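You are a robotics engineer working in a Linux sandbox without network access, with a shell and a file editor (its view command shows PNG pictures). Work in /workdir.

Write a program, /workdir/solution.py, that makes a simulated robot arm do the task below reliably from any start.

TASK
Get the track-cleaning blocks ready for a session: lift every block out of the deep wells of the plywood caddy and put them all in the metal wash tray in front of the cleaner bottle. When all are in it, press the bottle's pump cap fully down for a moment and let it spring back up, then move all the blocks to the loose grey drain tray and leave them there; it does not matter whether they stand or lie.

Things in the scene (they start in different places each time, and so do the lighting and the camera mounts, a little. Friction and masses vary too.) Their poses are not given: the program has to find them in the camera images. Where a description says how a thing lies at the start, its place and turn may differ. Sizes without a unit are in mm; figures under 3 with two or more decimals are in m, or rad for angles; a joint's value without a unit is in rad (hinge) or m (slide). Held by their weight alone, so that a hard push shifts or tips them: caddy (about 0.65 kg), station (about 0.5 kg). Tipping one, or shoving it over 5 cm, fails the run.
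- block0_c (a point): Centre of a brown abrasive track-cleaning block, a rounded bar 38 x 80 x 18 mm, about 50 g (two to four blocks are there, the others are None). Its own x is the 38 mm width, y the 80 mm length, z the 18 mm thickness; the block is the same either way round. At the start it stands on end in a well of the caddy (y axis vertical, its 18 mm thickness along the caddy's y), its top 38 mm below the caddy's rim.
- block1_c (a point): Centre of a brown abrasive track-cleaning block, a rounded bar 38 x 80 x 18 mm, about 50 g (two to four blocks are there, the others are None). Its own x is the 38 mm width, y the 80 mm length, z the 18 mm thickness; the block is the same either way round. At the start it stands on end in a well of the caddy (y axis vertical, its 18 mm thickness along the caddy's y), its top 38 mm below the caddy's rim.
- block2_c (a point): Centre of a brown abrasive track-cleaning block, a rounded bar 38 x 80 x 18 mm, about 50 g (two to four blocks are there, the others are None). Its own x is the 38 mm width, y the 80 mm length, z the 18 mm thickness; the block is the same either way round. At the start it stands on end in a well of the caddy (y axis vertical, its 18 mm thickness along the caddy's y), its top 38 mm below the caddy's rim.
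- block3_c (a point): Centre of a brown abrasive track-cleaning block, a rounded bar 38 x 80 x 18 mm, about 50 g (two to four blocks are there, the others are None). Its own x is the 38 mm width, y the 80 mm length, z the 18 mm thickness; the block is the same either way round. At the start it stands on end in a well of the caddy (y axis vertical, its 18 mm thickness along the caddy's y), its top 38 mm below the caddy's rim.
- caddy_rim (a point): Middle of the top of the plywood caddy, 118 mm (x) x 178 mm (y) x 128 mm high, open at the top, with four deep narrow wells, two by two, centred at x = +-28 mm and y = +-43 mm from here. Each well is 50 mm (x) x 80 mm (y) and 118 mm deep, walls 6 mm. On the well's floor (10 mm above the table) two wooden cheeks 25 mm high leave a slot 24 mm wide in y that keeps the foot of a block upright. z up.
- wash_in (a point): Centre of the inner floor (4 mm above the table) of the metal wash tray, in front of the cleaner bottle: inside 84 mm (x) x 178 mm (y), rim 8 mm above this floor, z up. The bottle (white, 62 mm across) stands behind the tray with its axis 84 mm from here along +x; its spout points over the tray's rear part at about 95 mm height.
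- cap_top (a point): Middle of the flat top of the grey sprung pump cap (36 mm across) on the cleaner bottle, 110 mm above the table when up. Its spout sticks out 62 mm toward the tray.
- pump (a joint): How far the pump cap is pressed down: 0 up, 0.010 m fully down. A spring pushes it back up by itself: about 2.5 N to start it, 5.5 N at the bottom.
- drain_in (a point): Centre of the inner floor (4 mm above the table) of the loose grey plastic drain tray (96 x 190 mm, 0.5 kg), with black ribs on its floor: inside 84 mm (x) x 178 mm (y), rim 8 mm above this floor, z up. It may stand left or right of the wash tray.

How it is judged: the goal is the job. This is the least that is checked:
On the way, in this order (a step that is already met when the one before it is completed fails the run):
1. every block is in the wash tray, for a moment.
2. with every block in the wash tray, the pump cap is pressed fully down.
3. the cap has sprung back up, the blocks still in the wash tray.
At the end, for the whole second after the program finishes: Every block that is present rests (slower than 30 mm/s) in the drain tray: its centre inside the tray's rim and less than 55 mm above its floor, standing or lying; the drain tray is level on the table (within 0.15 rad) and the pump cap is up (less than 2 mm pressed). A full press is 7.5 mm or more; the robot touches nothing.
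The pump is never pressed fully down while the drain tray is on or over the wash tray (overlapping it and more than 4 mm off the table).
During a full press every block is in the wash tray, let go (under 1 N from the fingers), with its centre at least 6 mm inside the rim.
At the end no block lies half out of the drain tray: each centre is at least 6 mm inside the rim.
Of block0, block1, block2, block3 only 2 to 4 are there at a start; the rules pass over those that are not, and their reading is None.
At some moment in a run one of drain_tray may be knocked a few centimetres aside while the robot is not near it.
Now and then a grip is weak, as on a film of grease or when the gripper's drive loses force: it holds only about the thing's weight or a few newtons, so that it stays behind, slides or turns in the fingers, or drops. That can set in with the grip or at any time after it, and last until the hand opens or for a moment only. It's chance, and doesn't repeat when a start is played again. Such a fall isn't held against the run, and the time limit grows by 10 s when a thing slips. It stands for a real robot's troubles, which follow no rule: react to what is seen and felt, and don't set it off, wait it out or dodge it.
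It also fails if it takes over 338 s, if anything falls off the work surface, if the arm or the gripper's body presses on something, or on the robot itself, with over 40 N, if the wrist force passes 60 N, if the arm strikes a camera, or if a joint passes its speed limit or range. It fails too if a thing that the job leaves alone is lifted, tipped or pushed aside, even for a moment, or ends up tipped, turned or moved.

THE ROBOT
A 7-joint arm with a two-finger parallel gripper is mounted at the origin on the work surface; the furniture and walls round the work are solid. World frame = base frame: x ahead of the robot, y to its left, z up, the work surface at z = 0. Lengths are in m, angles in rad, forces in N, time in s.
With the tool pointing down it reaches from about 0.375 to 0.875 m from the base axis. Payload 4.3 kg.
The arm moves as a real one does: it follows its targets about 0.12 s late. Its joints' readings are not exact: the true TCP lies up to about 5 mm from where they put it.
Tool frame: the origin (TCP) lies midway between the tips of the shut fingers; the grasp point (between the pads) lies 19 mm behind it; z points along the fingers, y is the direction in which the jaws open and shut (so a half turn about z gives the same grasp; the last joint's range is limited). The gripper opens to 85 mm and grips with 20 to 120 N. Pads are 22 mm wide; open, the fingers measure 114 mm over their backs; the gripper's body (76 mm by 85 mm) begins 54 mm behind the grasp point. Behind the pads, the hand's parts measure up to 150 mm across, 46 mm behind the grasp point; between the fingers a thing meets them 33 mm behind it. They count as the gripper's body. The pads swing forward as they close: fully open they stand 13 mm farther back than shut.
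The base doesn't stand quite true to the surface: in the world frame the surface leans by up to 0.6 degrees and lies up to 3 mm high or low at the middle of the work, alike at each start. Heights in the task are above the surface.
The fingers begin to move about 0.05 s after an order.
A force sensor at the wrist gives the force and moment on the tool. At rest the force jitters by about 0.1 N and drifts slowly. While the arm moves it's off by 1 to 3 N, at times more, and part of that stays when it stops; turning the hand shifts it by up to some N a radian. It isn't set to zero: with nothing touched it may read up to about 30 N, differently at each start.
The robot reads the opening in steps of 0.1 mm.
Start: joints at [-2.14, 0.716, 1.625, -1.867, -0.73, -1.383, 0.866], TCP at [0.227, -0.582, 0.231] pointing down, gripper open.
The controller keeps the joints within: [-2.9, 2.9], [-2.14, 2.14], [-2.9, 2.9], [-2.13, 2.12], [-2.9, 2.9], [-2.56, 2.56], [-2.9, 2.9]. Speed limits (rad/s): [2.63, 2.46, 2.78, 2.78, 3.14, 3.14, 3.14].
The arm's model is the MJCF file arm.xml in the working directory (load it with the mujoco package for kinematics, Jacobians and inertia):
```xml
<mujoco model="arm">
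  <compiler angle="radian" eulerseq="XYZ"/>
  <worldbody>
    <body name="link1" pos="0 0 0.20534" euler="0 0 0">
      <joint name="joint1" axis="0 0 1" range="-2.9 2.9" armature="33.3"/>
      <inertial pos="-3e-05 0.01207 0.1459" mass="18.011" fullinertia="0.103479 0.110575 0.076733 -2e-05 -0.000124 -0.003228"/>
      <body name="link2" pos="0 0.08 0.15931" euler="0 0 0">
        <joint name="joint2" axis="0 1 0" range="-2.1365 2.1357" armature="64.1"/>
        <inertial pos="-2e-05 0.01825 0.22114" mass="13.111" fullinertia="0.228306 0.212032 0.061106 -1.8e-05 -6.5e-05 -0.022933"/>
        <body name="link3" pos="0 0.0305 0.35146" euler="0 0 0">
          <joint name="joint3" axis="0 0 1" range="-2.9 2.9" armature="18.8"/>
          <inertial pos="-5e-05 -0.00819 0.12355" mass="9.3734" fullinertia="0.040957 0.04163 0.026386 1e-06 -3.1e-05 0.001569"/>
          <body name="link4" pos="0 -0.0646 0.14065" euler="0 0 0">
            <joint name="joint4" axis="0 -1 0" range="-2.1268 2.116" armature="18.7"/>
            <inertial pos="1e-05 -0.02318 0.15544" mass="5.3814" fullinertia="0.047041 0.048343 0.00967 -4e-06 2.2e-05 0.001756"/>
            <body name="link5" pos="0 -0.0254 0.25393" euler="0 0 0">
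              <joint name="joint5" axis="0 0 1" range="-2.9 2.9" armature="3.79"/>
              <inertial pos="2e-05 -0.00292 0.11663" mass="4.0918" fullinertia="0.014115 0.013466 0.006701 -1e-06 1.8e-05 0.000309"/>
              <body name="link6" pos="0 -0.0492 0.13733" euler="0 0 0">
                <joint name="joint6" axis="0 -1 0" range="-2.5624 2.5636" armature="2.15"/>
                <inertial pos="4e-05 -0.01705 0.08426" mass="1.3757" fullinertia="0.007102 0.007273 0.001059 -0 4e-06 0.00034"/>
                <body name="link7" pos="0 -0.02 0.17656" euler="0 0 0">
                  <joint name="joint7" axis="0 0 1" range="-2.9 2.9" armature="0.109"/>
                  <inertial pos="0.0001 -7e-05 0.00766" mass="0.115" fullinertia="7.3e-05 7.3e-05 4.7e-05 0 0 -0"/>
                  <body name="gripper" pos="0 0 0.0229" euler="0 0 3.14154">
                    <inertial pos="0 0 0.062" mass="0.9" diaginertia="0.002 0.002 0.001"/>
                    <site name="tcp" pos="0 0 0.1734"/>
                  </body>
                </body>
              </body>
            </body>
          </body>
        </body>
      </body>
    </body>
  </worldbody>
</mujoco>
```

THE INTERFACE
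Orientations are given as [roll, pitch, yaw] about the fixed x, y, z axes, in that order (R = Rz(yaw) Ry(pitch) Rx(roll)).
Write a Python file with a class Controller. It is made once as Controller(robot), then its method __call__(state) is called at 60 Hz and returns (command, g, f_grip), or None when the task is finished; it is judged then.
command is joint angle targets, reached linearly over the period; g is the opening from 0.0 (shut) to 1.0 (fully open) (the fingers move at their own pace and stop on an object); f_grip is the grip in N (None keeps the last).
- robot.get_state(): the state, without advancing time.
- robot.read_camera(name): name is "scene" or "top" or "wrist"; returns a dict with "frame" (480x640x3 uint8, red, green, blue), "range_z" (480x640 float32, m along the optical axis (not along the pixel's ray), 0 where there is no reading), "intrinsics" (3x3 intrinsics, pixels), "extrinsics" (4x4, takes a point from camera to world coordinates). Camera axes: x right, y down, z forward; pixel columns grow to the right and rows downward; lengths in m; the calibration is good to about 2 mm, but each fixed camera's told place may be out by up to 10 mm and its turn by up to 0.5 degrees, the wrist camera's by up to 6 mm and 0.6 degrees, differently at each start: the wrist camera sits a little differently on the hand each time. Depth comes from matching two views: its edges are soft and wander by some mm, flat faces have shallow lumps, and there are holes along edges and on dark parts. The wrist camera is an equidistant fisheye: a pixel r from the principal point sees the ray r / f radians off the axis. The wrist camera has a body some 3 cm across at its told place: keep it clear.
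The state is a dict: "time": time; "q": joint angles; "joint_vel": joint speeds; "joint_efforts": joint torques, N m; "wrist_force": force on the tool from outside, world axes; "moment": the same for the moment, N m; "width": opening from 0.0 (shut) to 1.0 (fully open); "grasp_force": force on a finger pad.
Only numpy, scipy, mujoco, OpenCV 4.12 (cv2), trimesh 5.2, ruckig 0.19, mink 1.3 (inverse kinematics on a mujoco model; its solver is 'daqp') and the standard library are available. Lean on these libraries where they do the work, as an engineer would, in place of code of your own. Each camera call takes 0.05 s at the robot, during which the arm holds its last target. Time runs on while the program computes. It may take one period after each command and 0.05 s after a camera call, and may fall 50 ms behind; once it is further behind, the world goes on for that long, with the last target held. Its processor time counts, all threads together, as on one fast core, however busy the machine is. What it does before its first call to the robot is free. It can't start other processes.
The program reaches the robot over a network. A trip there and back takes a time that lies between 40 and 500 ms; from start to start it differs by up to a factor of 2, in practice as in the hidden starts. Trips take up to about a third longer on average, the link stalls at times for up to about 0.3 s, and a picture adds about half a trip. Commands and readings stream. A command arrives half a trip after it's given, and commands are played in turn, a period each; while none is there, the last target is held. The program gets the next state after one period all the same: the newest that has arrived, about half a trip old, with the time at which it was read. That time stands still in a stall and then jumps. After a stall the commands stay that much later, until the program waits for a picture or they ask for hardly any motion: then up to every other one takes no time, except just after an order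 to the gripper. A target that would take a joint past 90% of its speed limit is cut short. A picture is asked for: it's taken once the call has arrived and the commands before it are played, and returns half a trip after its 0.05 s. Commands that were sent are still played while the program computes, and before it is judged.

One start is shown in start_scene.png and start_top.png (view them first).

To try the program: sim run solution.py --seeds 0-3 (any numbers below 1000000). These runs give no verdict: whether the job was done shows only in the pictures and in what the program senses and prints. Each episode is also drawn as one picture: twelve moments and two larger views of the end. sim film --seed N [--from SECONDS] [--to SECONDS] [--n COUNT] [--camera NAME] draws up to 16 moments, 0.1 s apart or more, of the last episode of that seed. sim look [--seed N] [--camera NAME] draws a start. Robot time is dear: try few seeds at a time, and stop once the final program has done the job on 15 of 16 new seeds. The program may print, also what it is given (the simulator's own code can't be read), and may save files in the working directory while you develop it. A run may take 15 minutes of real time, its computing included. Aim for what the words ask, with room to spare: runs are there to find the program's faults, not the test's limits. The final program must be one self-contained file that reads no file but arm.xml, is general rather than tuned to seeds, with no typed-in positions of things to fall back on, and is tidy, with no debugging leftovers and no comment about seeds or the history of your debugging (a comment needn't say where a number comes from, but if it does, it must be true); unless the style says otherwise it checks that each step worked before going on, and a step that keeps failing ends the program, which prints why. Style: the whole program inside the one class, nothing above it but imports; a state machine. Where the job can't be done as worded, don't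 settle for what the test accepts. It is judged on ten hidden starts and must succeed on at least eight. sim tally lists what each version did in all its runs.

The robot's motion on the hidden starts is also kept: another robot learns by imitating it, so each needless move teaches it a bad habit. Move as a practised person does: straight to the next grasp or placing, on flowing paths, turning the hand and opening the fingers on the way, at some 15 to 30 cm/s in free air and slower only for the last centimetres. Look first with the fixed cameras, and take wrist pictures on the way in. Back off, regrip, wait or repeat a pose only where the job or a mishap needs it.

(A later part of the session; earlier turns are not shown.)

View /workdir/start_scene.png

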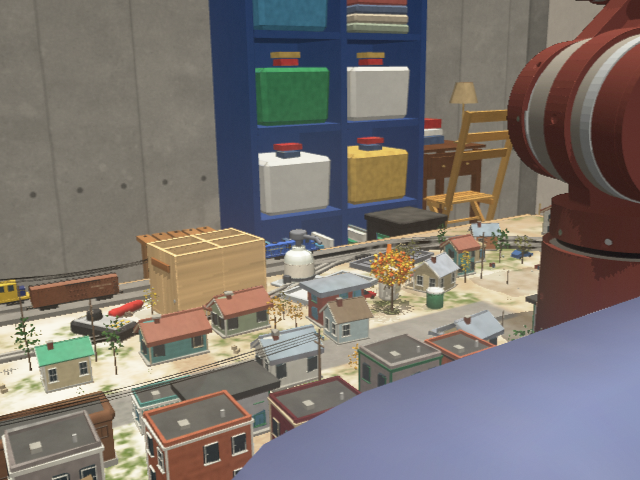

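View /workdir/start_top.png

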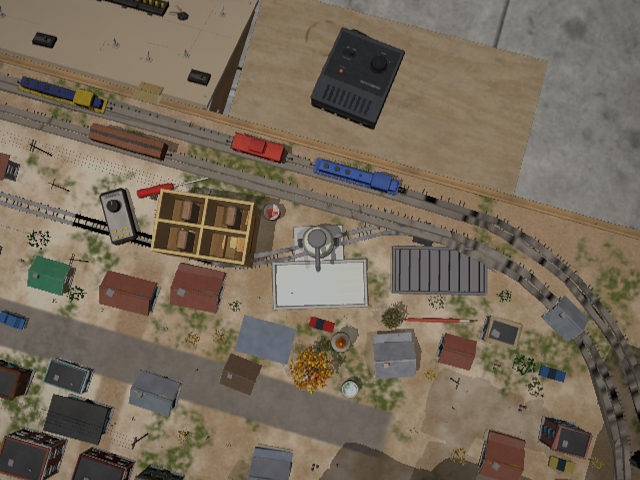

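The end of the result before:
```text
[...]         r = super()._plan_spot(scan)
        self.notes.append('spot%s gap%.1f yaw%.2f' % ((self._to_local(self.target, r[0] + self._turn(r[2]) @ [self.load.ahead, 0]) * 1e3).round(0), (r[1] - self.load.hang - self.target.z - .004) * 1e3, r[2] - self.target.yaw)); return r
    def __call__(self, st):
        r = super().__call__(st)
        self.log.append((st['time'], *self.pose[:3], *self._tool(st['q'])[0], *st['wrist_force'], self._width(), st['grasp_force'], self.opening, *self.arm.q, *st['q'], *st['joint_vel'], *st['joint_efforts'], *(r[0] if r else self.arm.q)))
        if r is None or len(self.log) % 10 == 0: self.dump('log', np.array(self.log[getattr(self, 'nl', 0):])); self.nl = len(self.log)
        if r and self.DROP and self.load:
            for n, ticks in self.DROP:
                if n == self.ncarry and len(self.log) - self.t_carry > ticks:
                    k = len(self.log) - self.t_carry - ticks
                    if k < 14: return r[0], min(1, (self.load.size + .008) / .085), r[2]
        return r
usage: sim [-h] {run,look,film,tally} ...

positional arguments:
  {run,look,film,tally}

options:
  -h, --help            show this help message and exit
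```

```bash
cd /workdir && sim run solution.py --seeds 100-103; sim tally | tail -3
```

```text
seed 100: ran (67.31 s, 0.17 s of it while the program computed)
  peaks (forces smoothed over 0.04 s; joint_speed as a share of its limit): {'wrist_N': 18.05, 'joint_speed': 0.51}
  printed:
    32.1 s: all 4 blocks are in the wash tray
    65.8 s: all 4 blocks are in the drain tray
seed 101: ran (49.56 s, 0.07 s of it while the program computed)
  peaks (forces smoothed over 0.04 s; joint_speed as a share of its limit): {'wrist_N': 11.74, 'joint_speed': 0.38}
  printed:
    23.4 s: all 3 blocks are in the wash tray
    48.1 s: all 3 blocks are in the drain tray
seed 102: ran (37.83 s, 0.06 s of it while the program computed)
  peaks (forces smoothed over 0.04 s; joint_speed as a share of its limit): {'wrist_N': 15.2, 'joint_speed': 0.44}
  printed:
    18.2 s: all 2 blocks are in the wash tray
    36.3 s: all 2 blocks are in the drain tray
seed 103: ran (37.43 s, 0.1 s of it while the program computed)
  peaks (forces smoothed over 0.04 s; joint_speed as a share of its limit): {'wrist_N': 12.82, 'joint_speed': 0.38}
  printed:
    17.8 s: all 2 blocks are in the wash tray
    35.9 s: all 2 blocks are in the drain tray
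seed 100 drawn, picture: /workdir/pics/film_42_100.png
seed 101 drawn, picture: /workdir/pics/film_42_101.png
seed 102 drawn, picture: /workdir/pics/film_42_102.png
seed 103 drawn, picture: /workdir/pics/film_42_103.png
4 run
version 14, dev.py: 4 runs, on seeds 8-11; peak wrist force 67 N, highest fall 114 mm, largest shift of a thing to be left alone 42 mm
version 15, dev.py: 4 runs, on seeds 12-15; peak wrist force 22 N, highest fall 124 mm, largest shift of a thing to be left alone 40 mm
version 16, solution.py as it stands: 4 runs, on seeds 100-103; peak wrist force 18 N, highest fall 1 mm, largest shift of a thing to be left alone 2 mm
```

View /workdir/pics/film_42_100.png

View /workdir/pics/film_42_101.png

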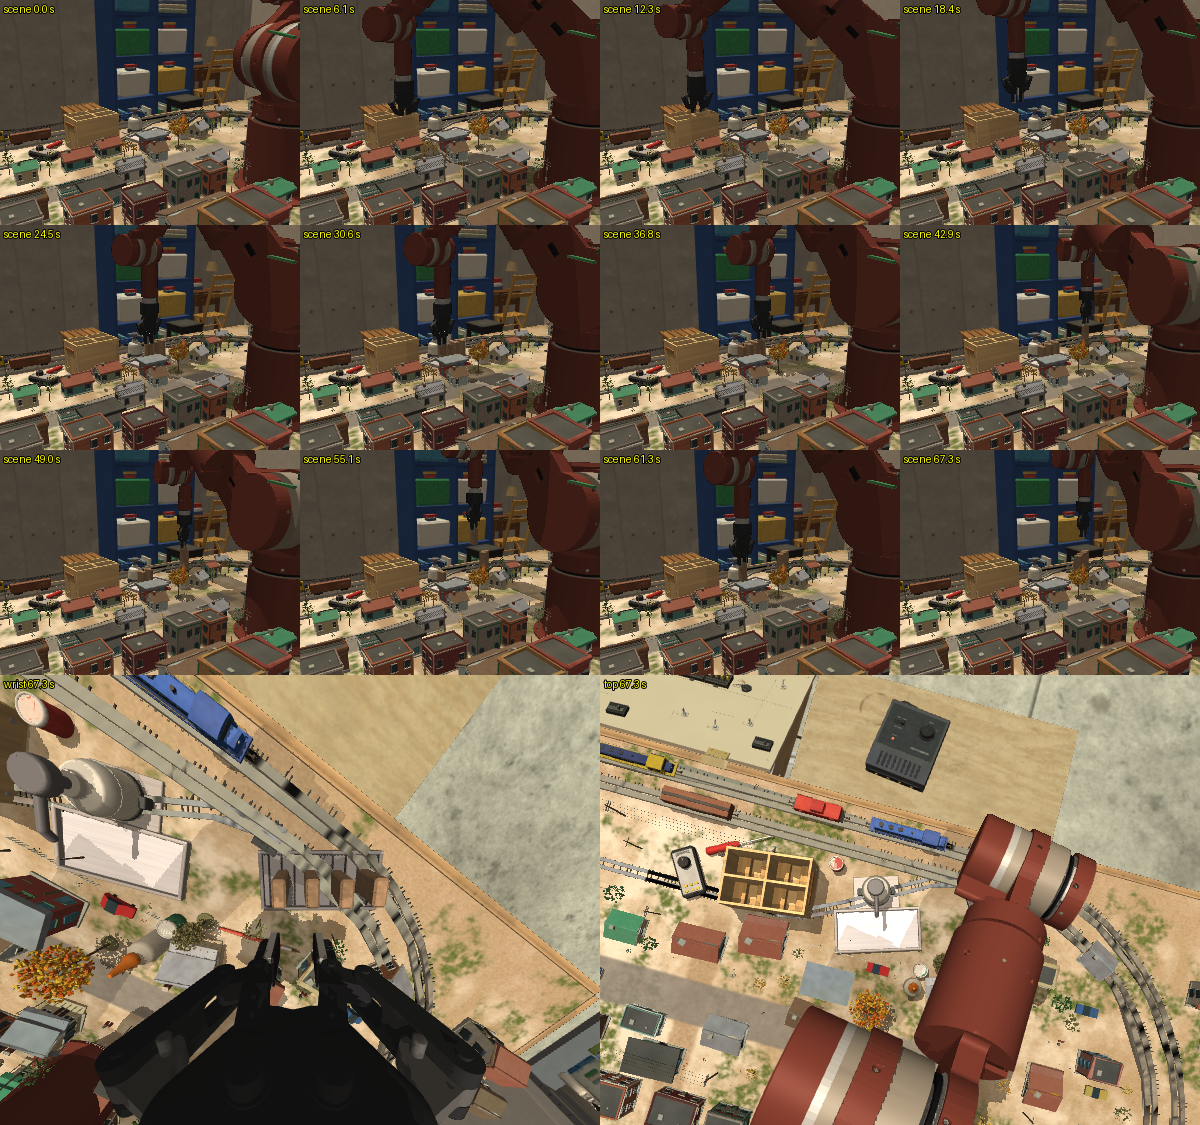

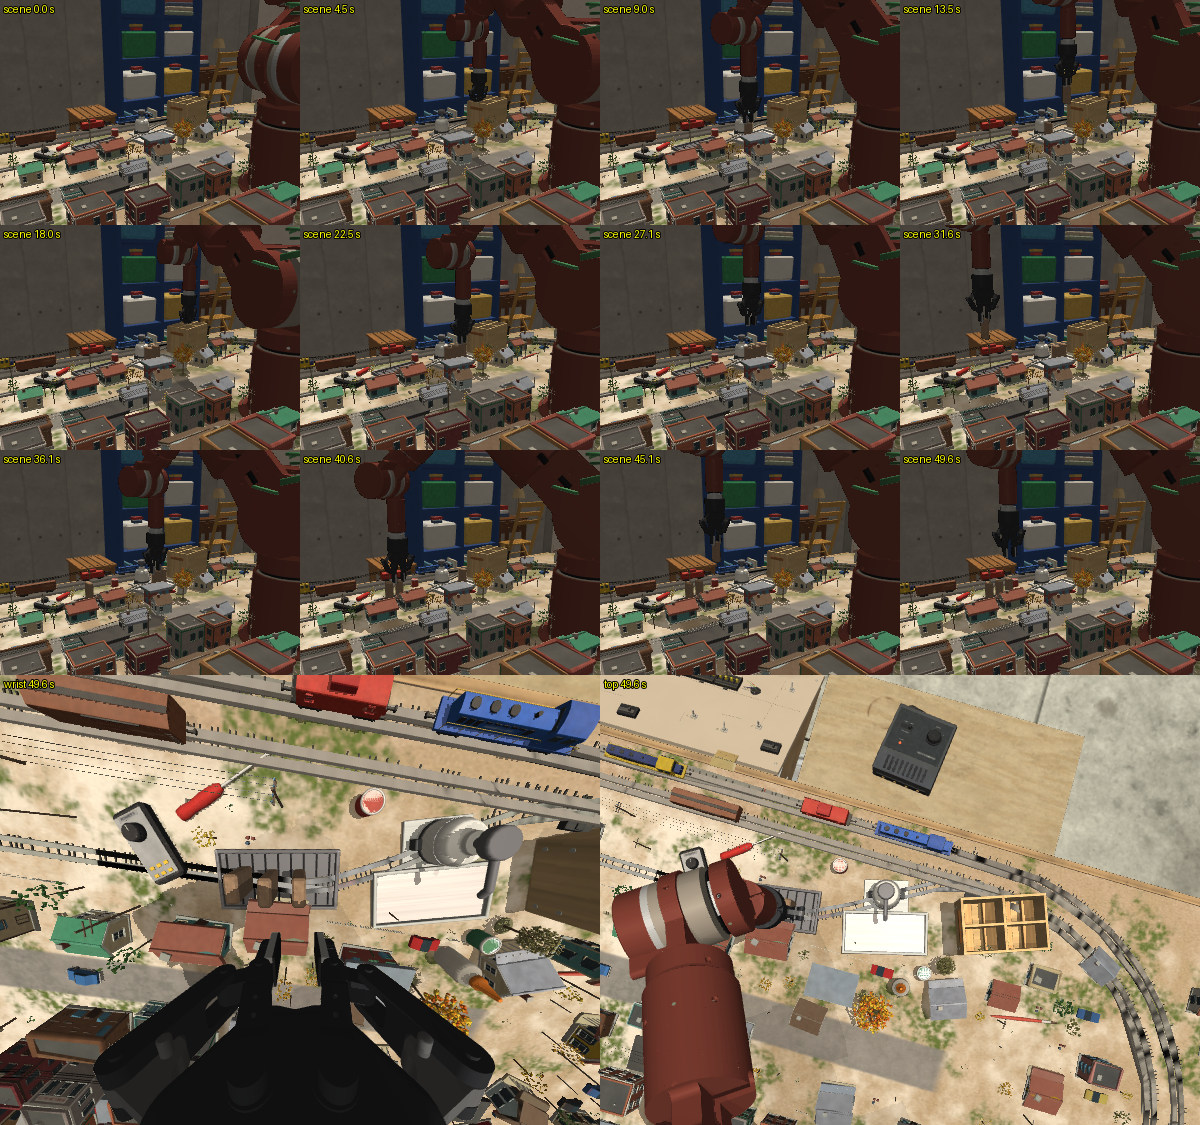

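```bash
cd /workdir && for s in 100 101 102 103; do sim look --seed $s --camera top; done; ls -t pics | head -5
```

```text
picture: /workdir/pics/look_1.png
picture: /workdir/pics/look_2.png
picture: /workdir/pics/look_3.png
picture: /workdir/pics/look_4.png
look_4.png
look_3.png
look_2.png
look_1.png
film_42_103.png
```

```bash
cd /workdir && python -c "
import cv2,numpy as np
out=[]
for i,s in enumerate(range(100,104)):
    a=cv2.imread(f'pics/look_{i+1}.png'); f=cv2.imread(f'pics/film_42_{s}.png'); b=f[675:,600:]
    print(a.shape,b.shape)
    a=cv2.resize(a,b.shape[1::-1],interpolation=cv2.INTER_AREA)
    d=cv2.absdiff(cv2.GaussianBlur(a,(0,0),.8),cv2.GaussianBlur(b,(0,0),.8))
    out.append(np.clip(d*5.0+b*0.25,0,255).astype(np.uint8))
cv2.imwrite('a.png',cv2.resize(np.vstack([np.hstack(out[:2]),np.hstack(out[2:])]),None,fx=1.4,fy=1.4))
"
```

View /workdir/a.png

```text
(480, 640, 3) (450, 600, 3)
(480, 640, 3) (450, 600, 3)
(480, 640, 3) (450, 600, 3)
(480, 640, 3) (450, 600, 3)
```

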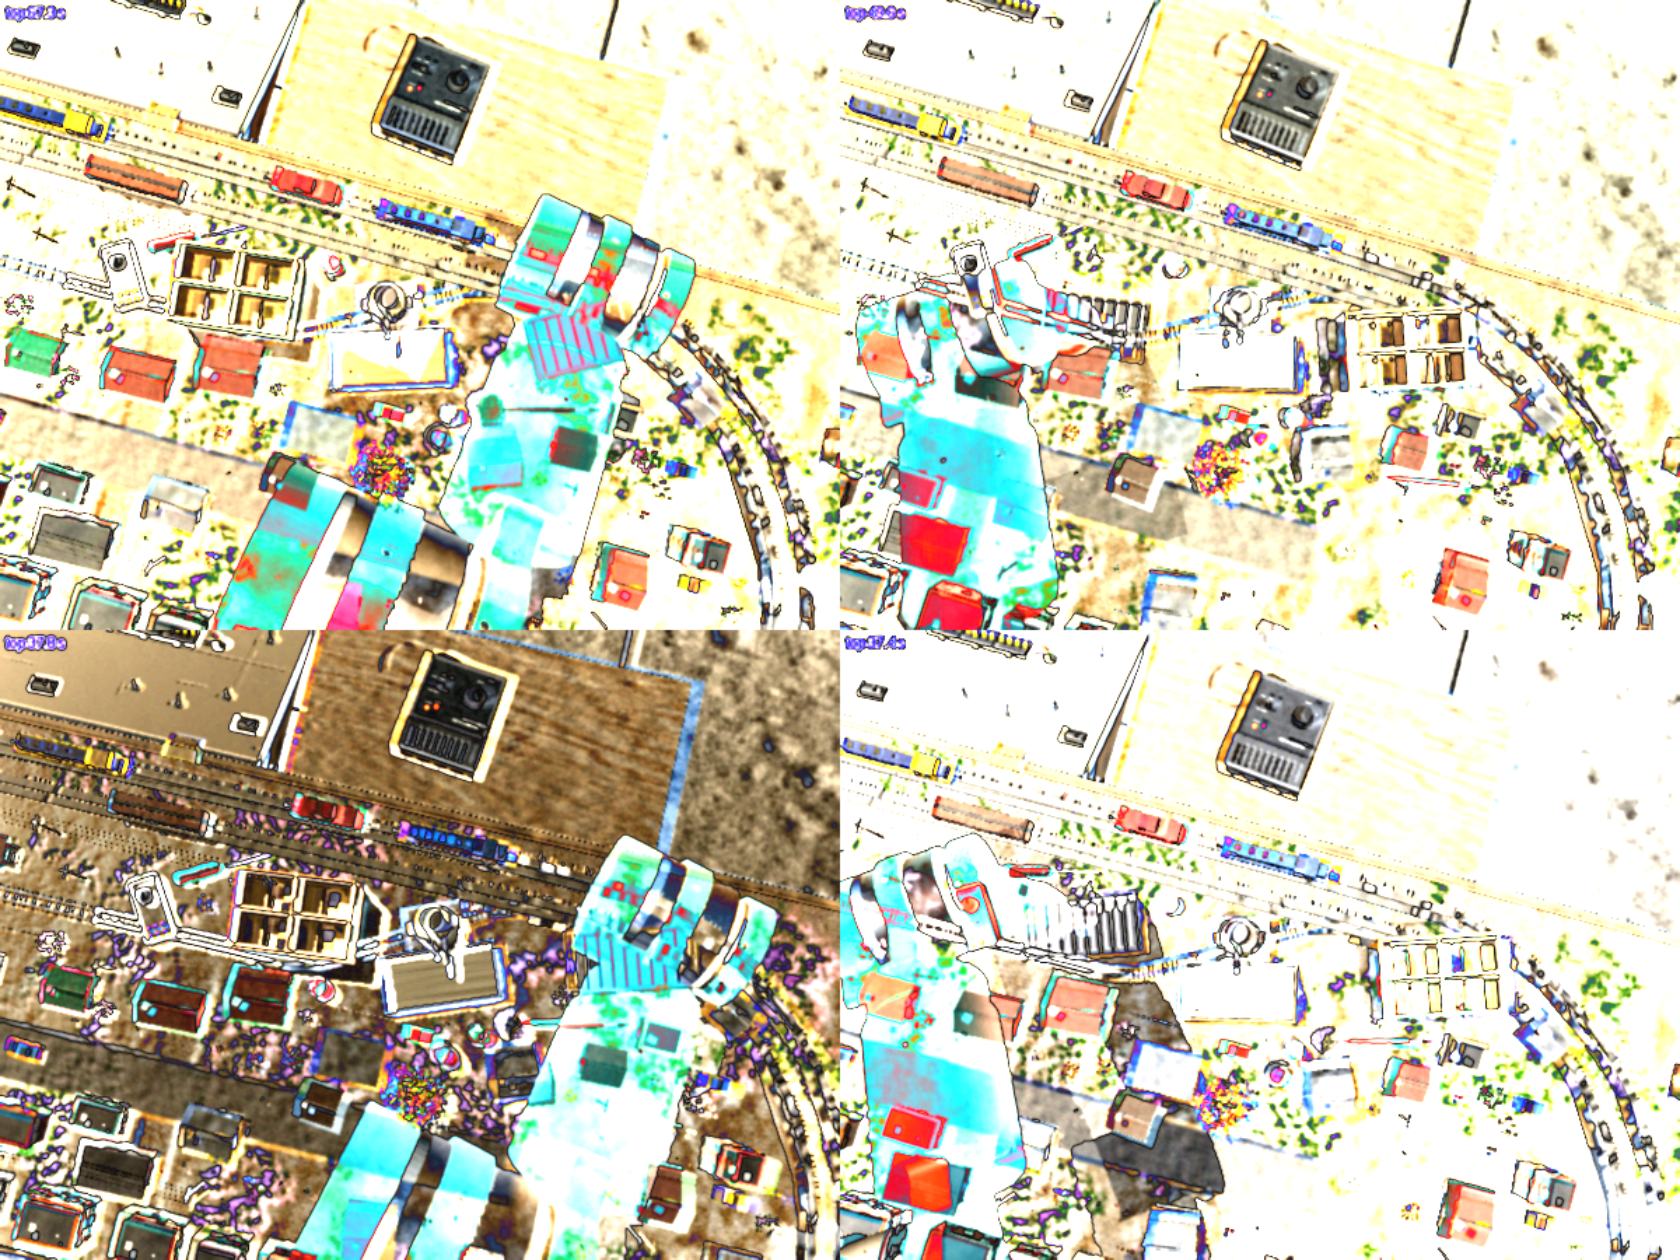

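```bash
cd /workdir && sim run solution.py --seeds 104-107; sim tally | tail -1
```

```text
seed 104: ran (71.39 s, 0.27 s of it while the program computed)
  peaks (forces smoothed over 0.04 s; joint_speed as a share of its limit): {'wrist_N': 15.32, 'joint_speed': 0.39}
  printed:
    31.7 s: all 4 blocks are in the wash tray
    62.0 s: the block slipped from the fingers
    69.8 s: all 4 blocks are in the drain tray
seed 105: ran (67.38 s, 0.06 s of it while the program computed)
  peaks (forces smoothed over 0.04 s; joint_speed as a share of its limit): {'wrist_N': 14.77, 'joint_speed': 0.52}
  printed:
    33.4 s: all 4 blocks are in the wash tray
    65.8 s: all 4 blocks are in the drain tray
seed 106: ran (49.95 s, 0.38 s of it while the program computed)
  peaks (forces smoothed over 0.04 s; joint_speed as a share of its limit): {'wrist_N': 14.51, 'joint_speed': 0.48}
  printed:
    24.6 s: all 3 blocks are in the wash tray
    48.5 s: all 3 blocks are in the drain tray
seed 107: ran (54.1 s, 0.05 s of it while the program computed)
  peaks (forces smoothed over 0.04 s; joint_speed as a share of its limit): {'wrist_N': 17.86, 'joint_speed': 0.49}
  printed:
    25.4 s: all 3 blocks are in the wash tray
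    52.6 s: all 3 blocks are in the drain tray
seed 104 drawn, picture: /workdir/pics/film_46_104.png
seed 105 drawn, picture: /workdir/pics/film_46_105.png
seed 106 drawn, picture: /workdir/pics/film_46_106.png
seed 107 drawn, picture: /workdir/pics/film_46_107.png
4 run
version 16, solution.py as it stands: 8 runs, on seeds 100-107; peak wrist force 18 N, highest fall 1 mm, largest shift of a thing to be left alone 2 mm
```

```bash
cd /workdir && cat > ends.py <<'E'
import cv2,numpy as np,sys,glob
rows=[]
for s in sys.argv[1:]:
    f=cv2.imread(sorted(glob.glob(f'pics/film_*_{s}.png'))[-1])[675:]
    t=np.hstack([f[60:300,60:540],f[100:340,640:1120]]).copy()
    cv2.putText(t,s,(4,20),0,.7,(255,0,0),2); rows.append(t)
cv2.imwrite('a.png',cv2.resize(np.vstack(rows),None,fx=1.2,fy=1.2))
E
python ends.py 102 103 104 105 106 107
```

View /workdir/a.png

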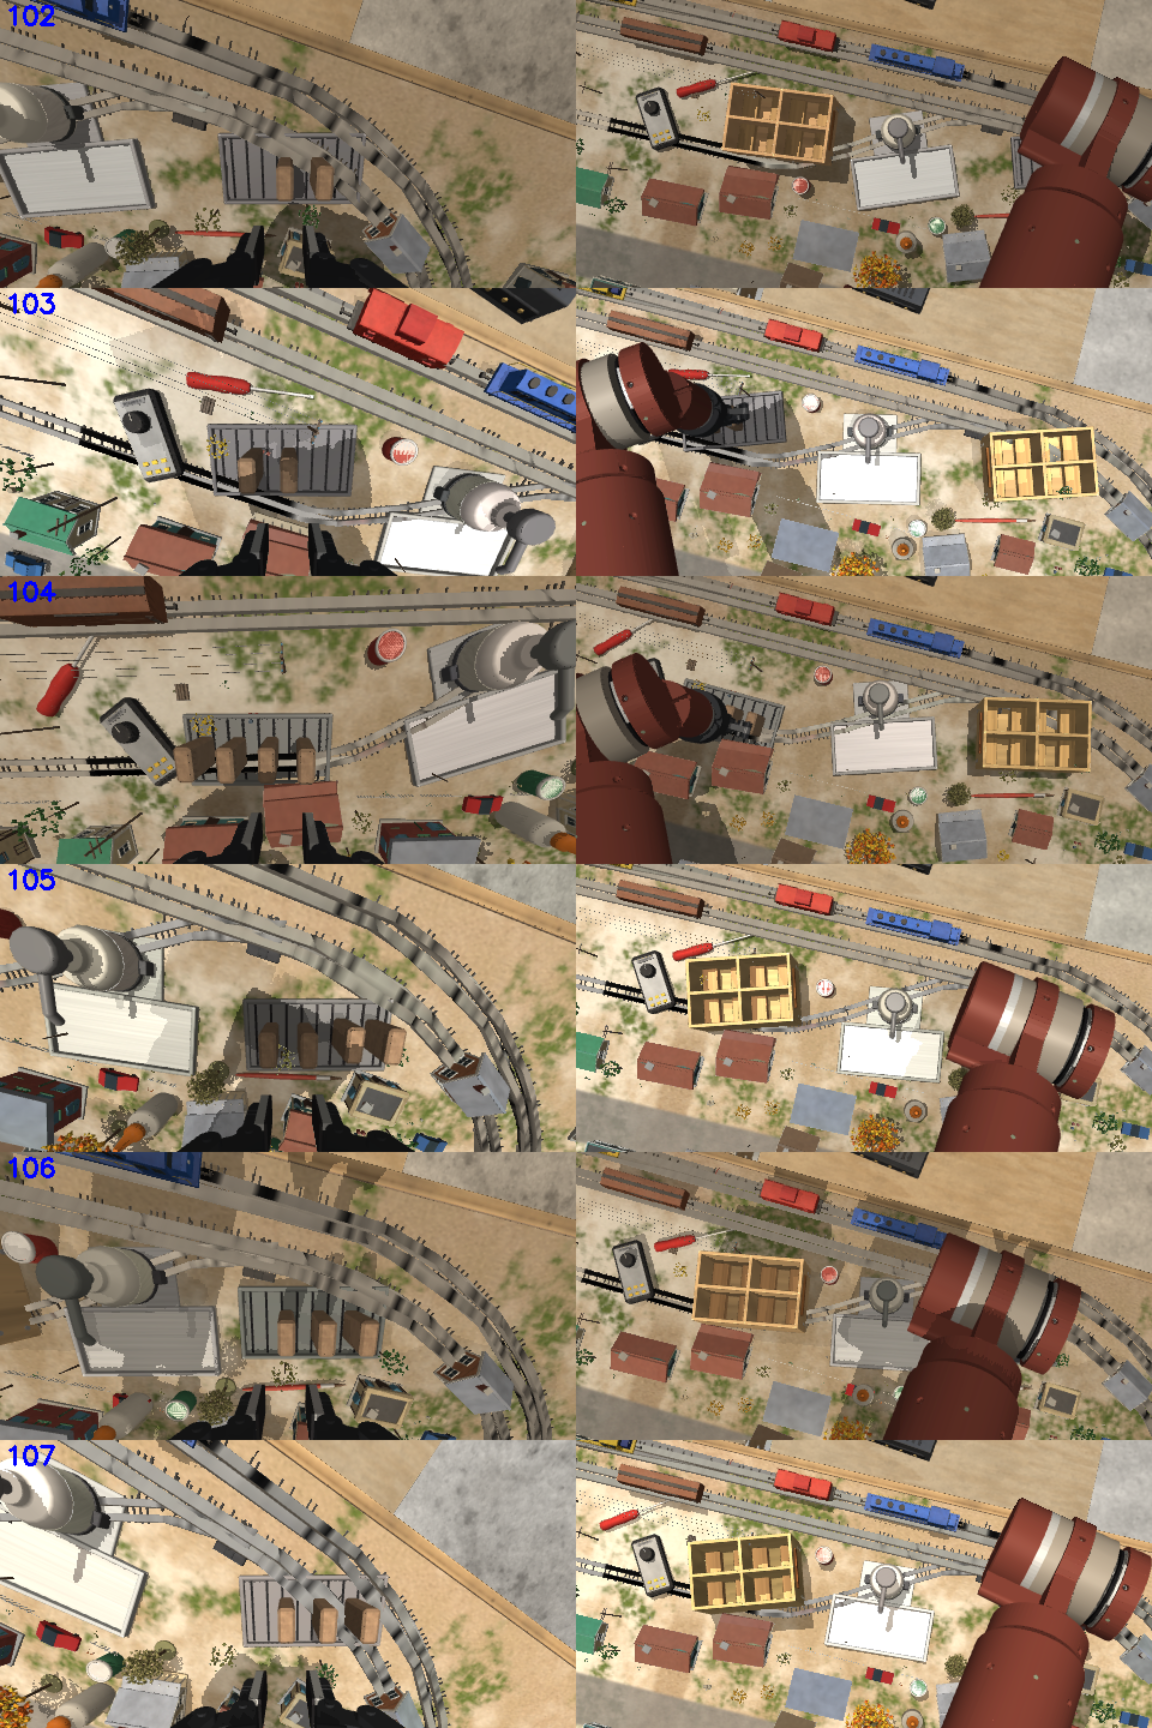

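```bash
cd /workdir && sim run solution.py --seeds 108-111; sim tally | tail -1; sim film --seed 5 --camera top --n 4
```

```text
seed 108: ran (38.09 s, 0.17 s of it while the program computed)
  peaks (forces smoothed over 0.04 s; joint_speed as a share of its limit): {'wrist_N': 12.29, 'joint_speed': 0.52}
  printed:
    18.4 s: all 2 blocks are in the wash tray
    36.5 s: all 2 blocks are in the drain tray
seed 109: ran (65.91 s, 0.12 s of it while the program computed)
  peaks (forces smoothed over 0.04 s; joint_speed as a share of its limit): {'wrist_N': 16.43, 'joint_speed': 0.38}
  printed:
    32.3 s: all 4 blocks are in the wash tray
    64.3 s: all 4 blocks are in the drain tray
seed 110: ran (59.52 s, 0.07 s of it while the program computed)
  peaks (forces smoothed over 0.04 s; joint_speed as a share of its limit): {'wrist_N': 17.76, 'joint_speed': 0.56}
  printed:
    24.5 s: all 3 blocks are in the wash tray
    57.9 s: all 3 blocks are in the drain tray
seed 111: ran (39.25 s, 0.07 s of it while the program computed)
  peaks (forces smoothed over 0.04 s; joint_speed as a share of its limit): {'wrist_N': 16.62, 'joint_speed': 0.5}
  printed:
    18.8 s: all 2 blocks are in the wash tray
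    37.7 s: all 2 blocks are in the drain tray
seed 108 drawn, picture: /workdir/pics/film_50_108.png
seed 109 drawn, picture: /workdir/pics/film_50_109.png
seed 110 drawn, picture: /workdir/pics/film_50_110.png
seed 111 drawn, picture: /workdir/pics/film_50_111.png
4 run
version 16, solution.py as it stands: 12 runs, on seeds 100-111; peak wrist force 18 N, highest fall 8 mm, largest shift of a thing to be left alone 4 mm
picture: /workdir/pics/part_2_5.png
```

View /workdir/pics/part_2_5.png

View /workdir/pics/film_50_110.png

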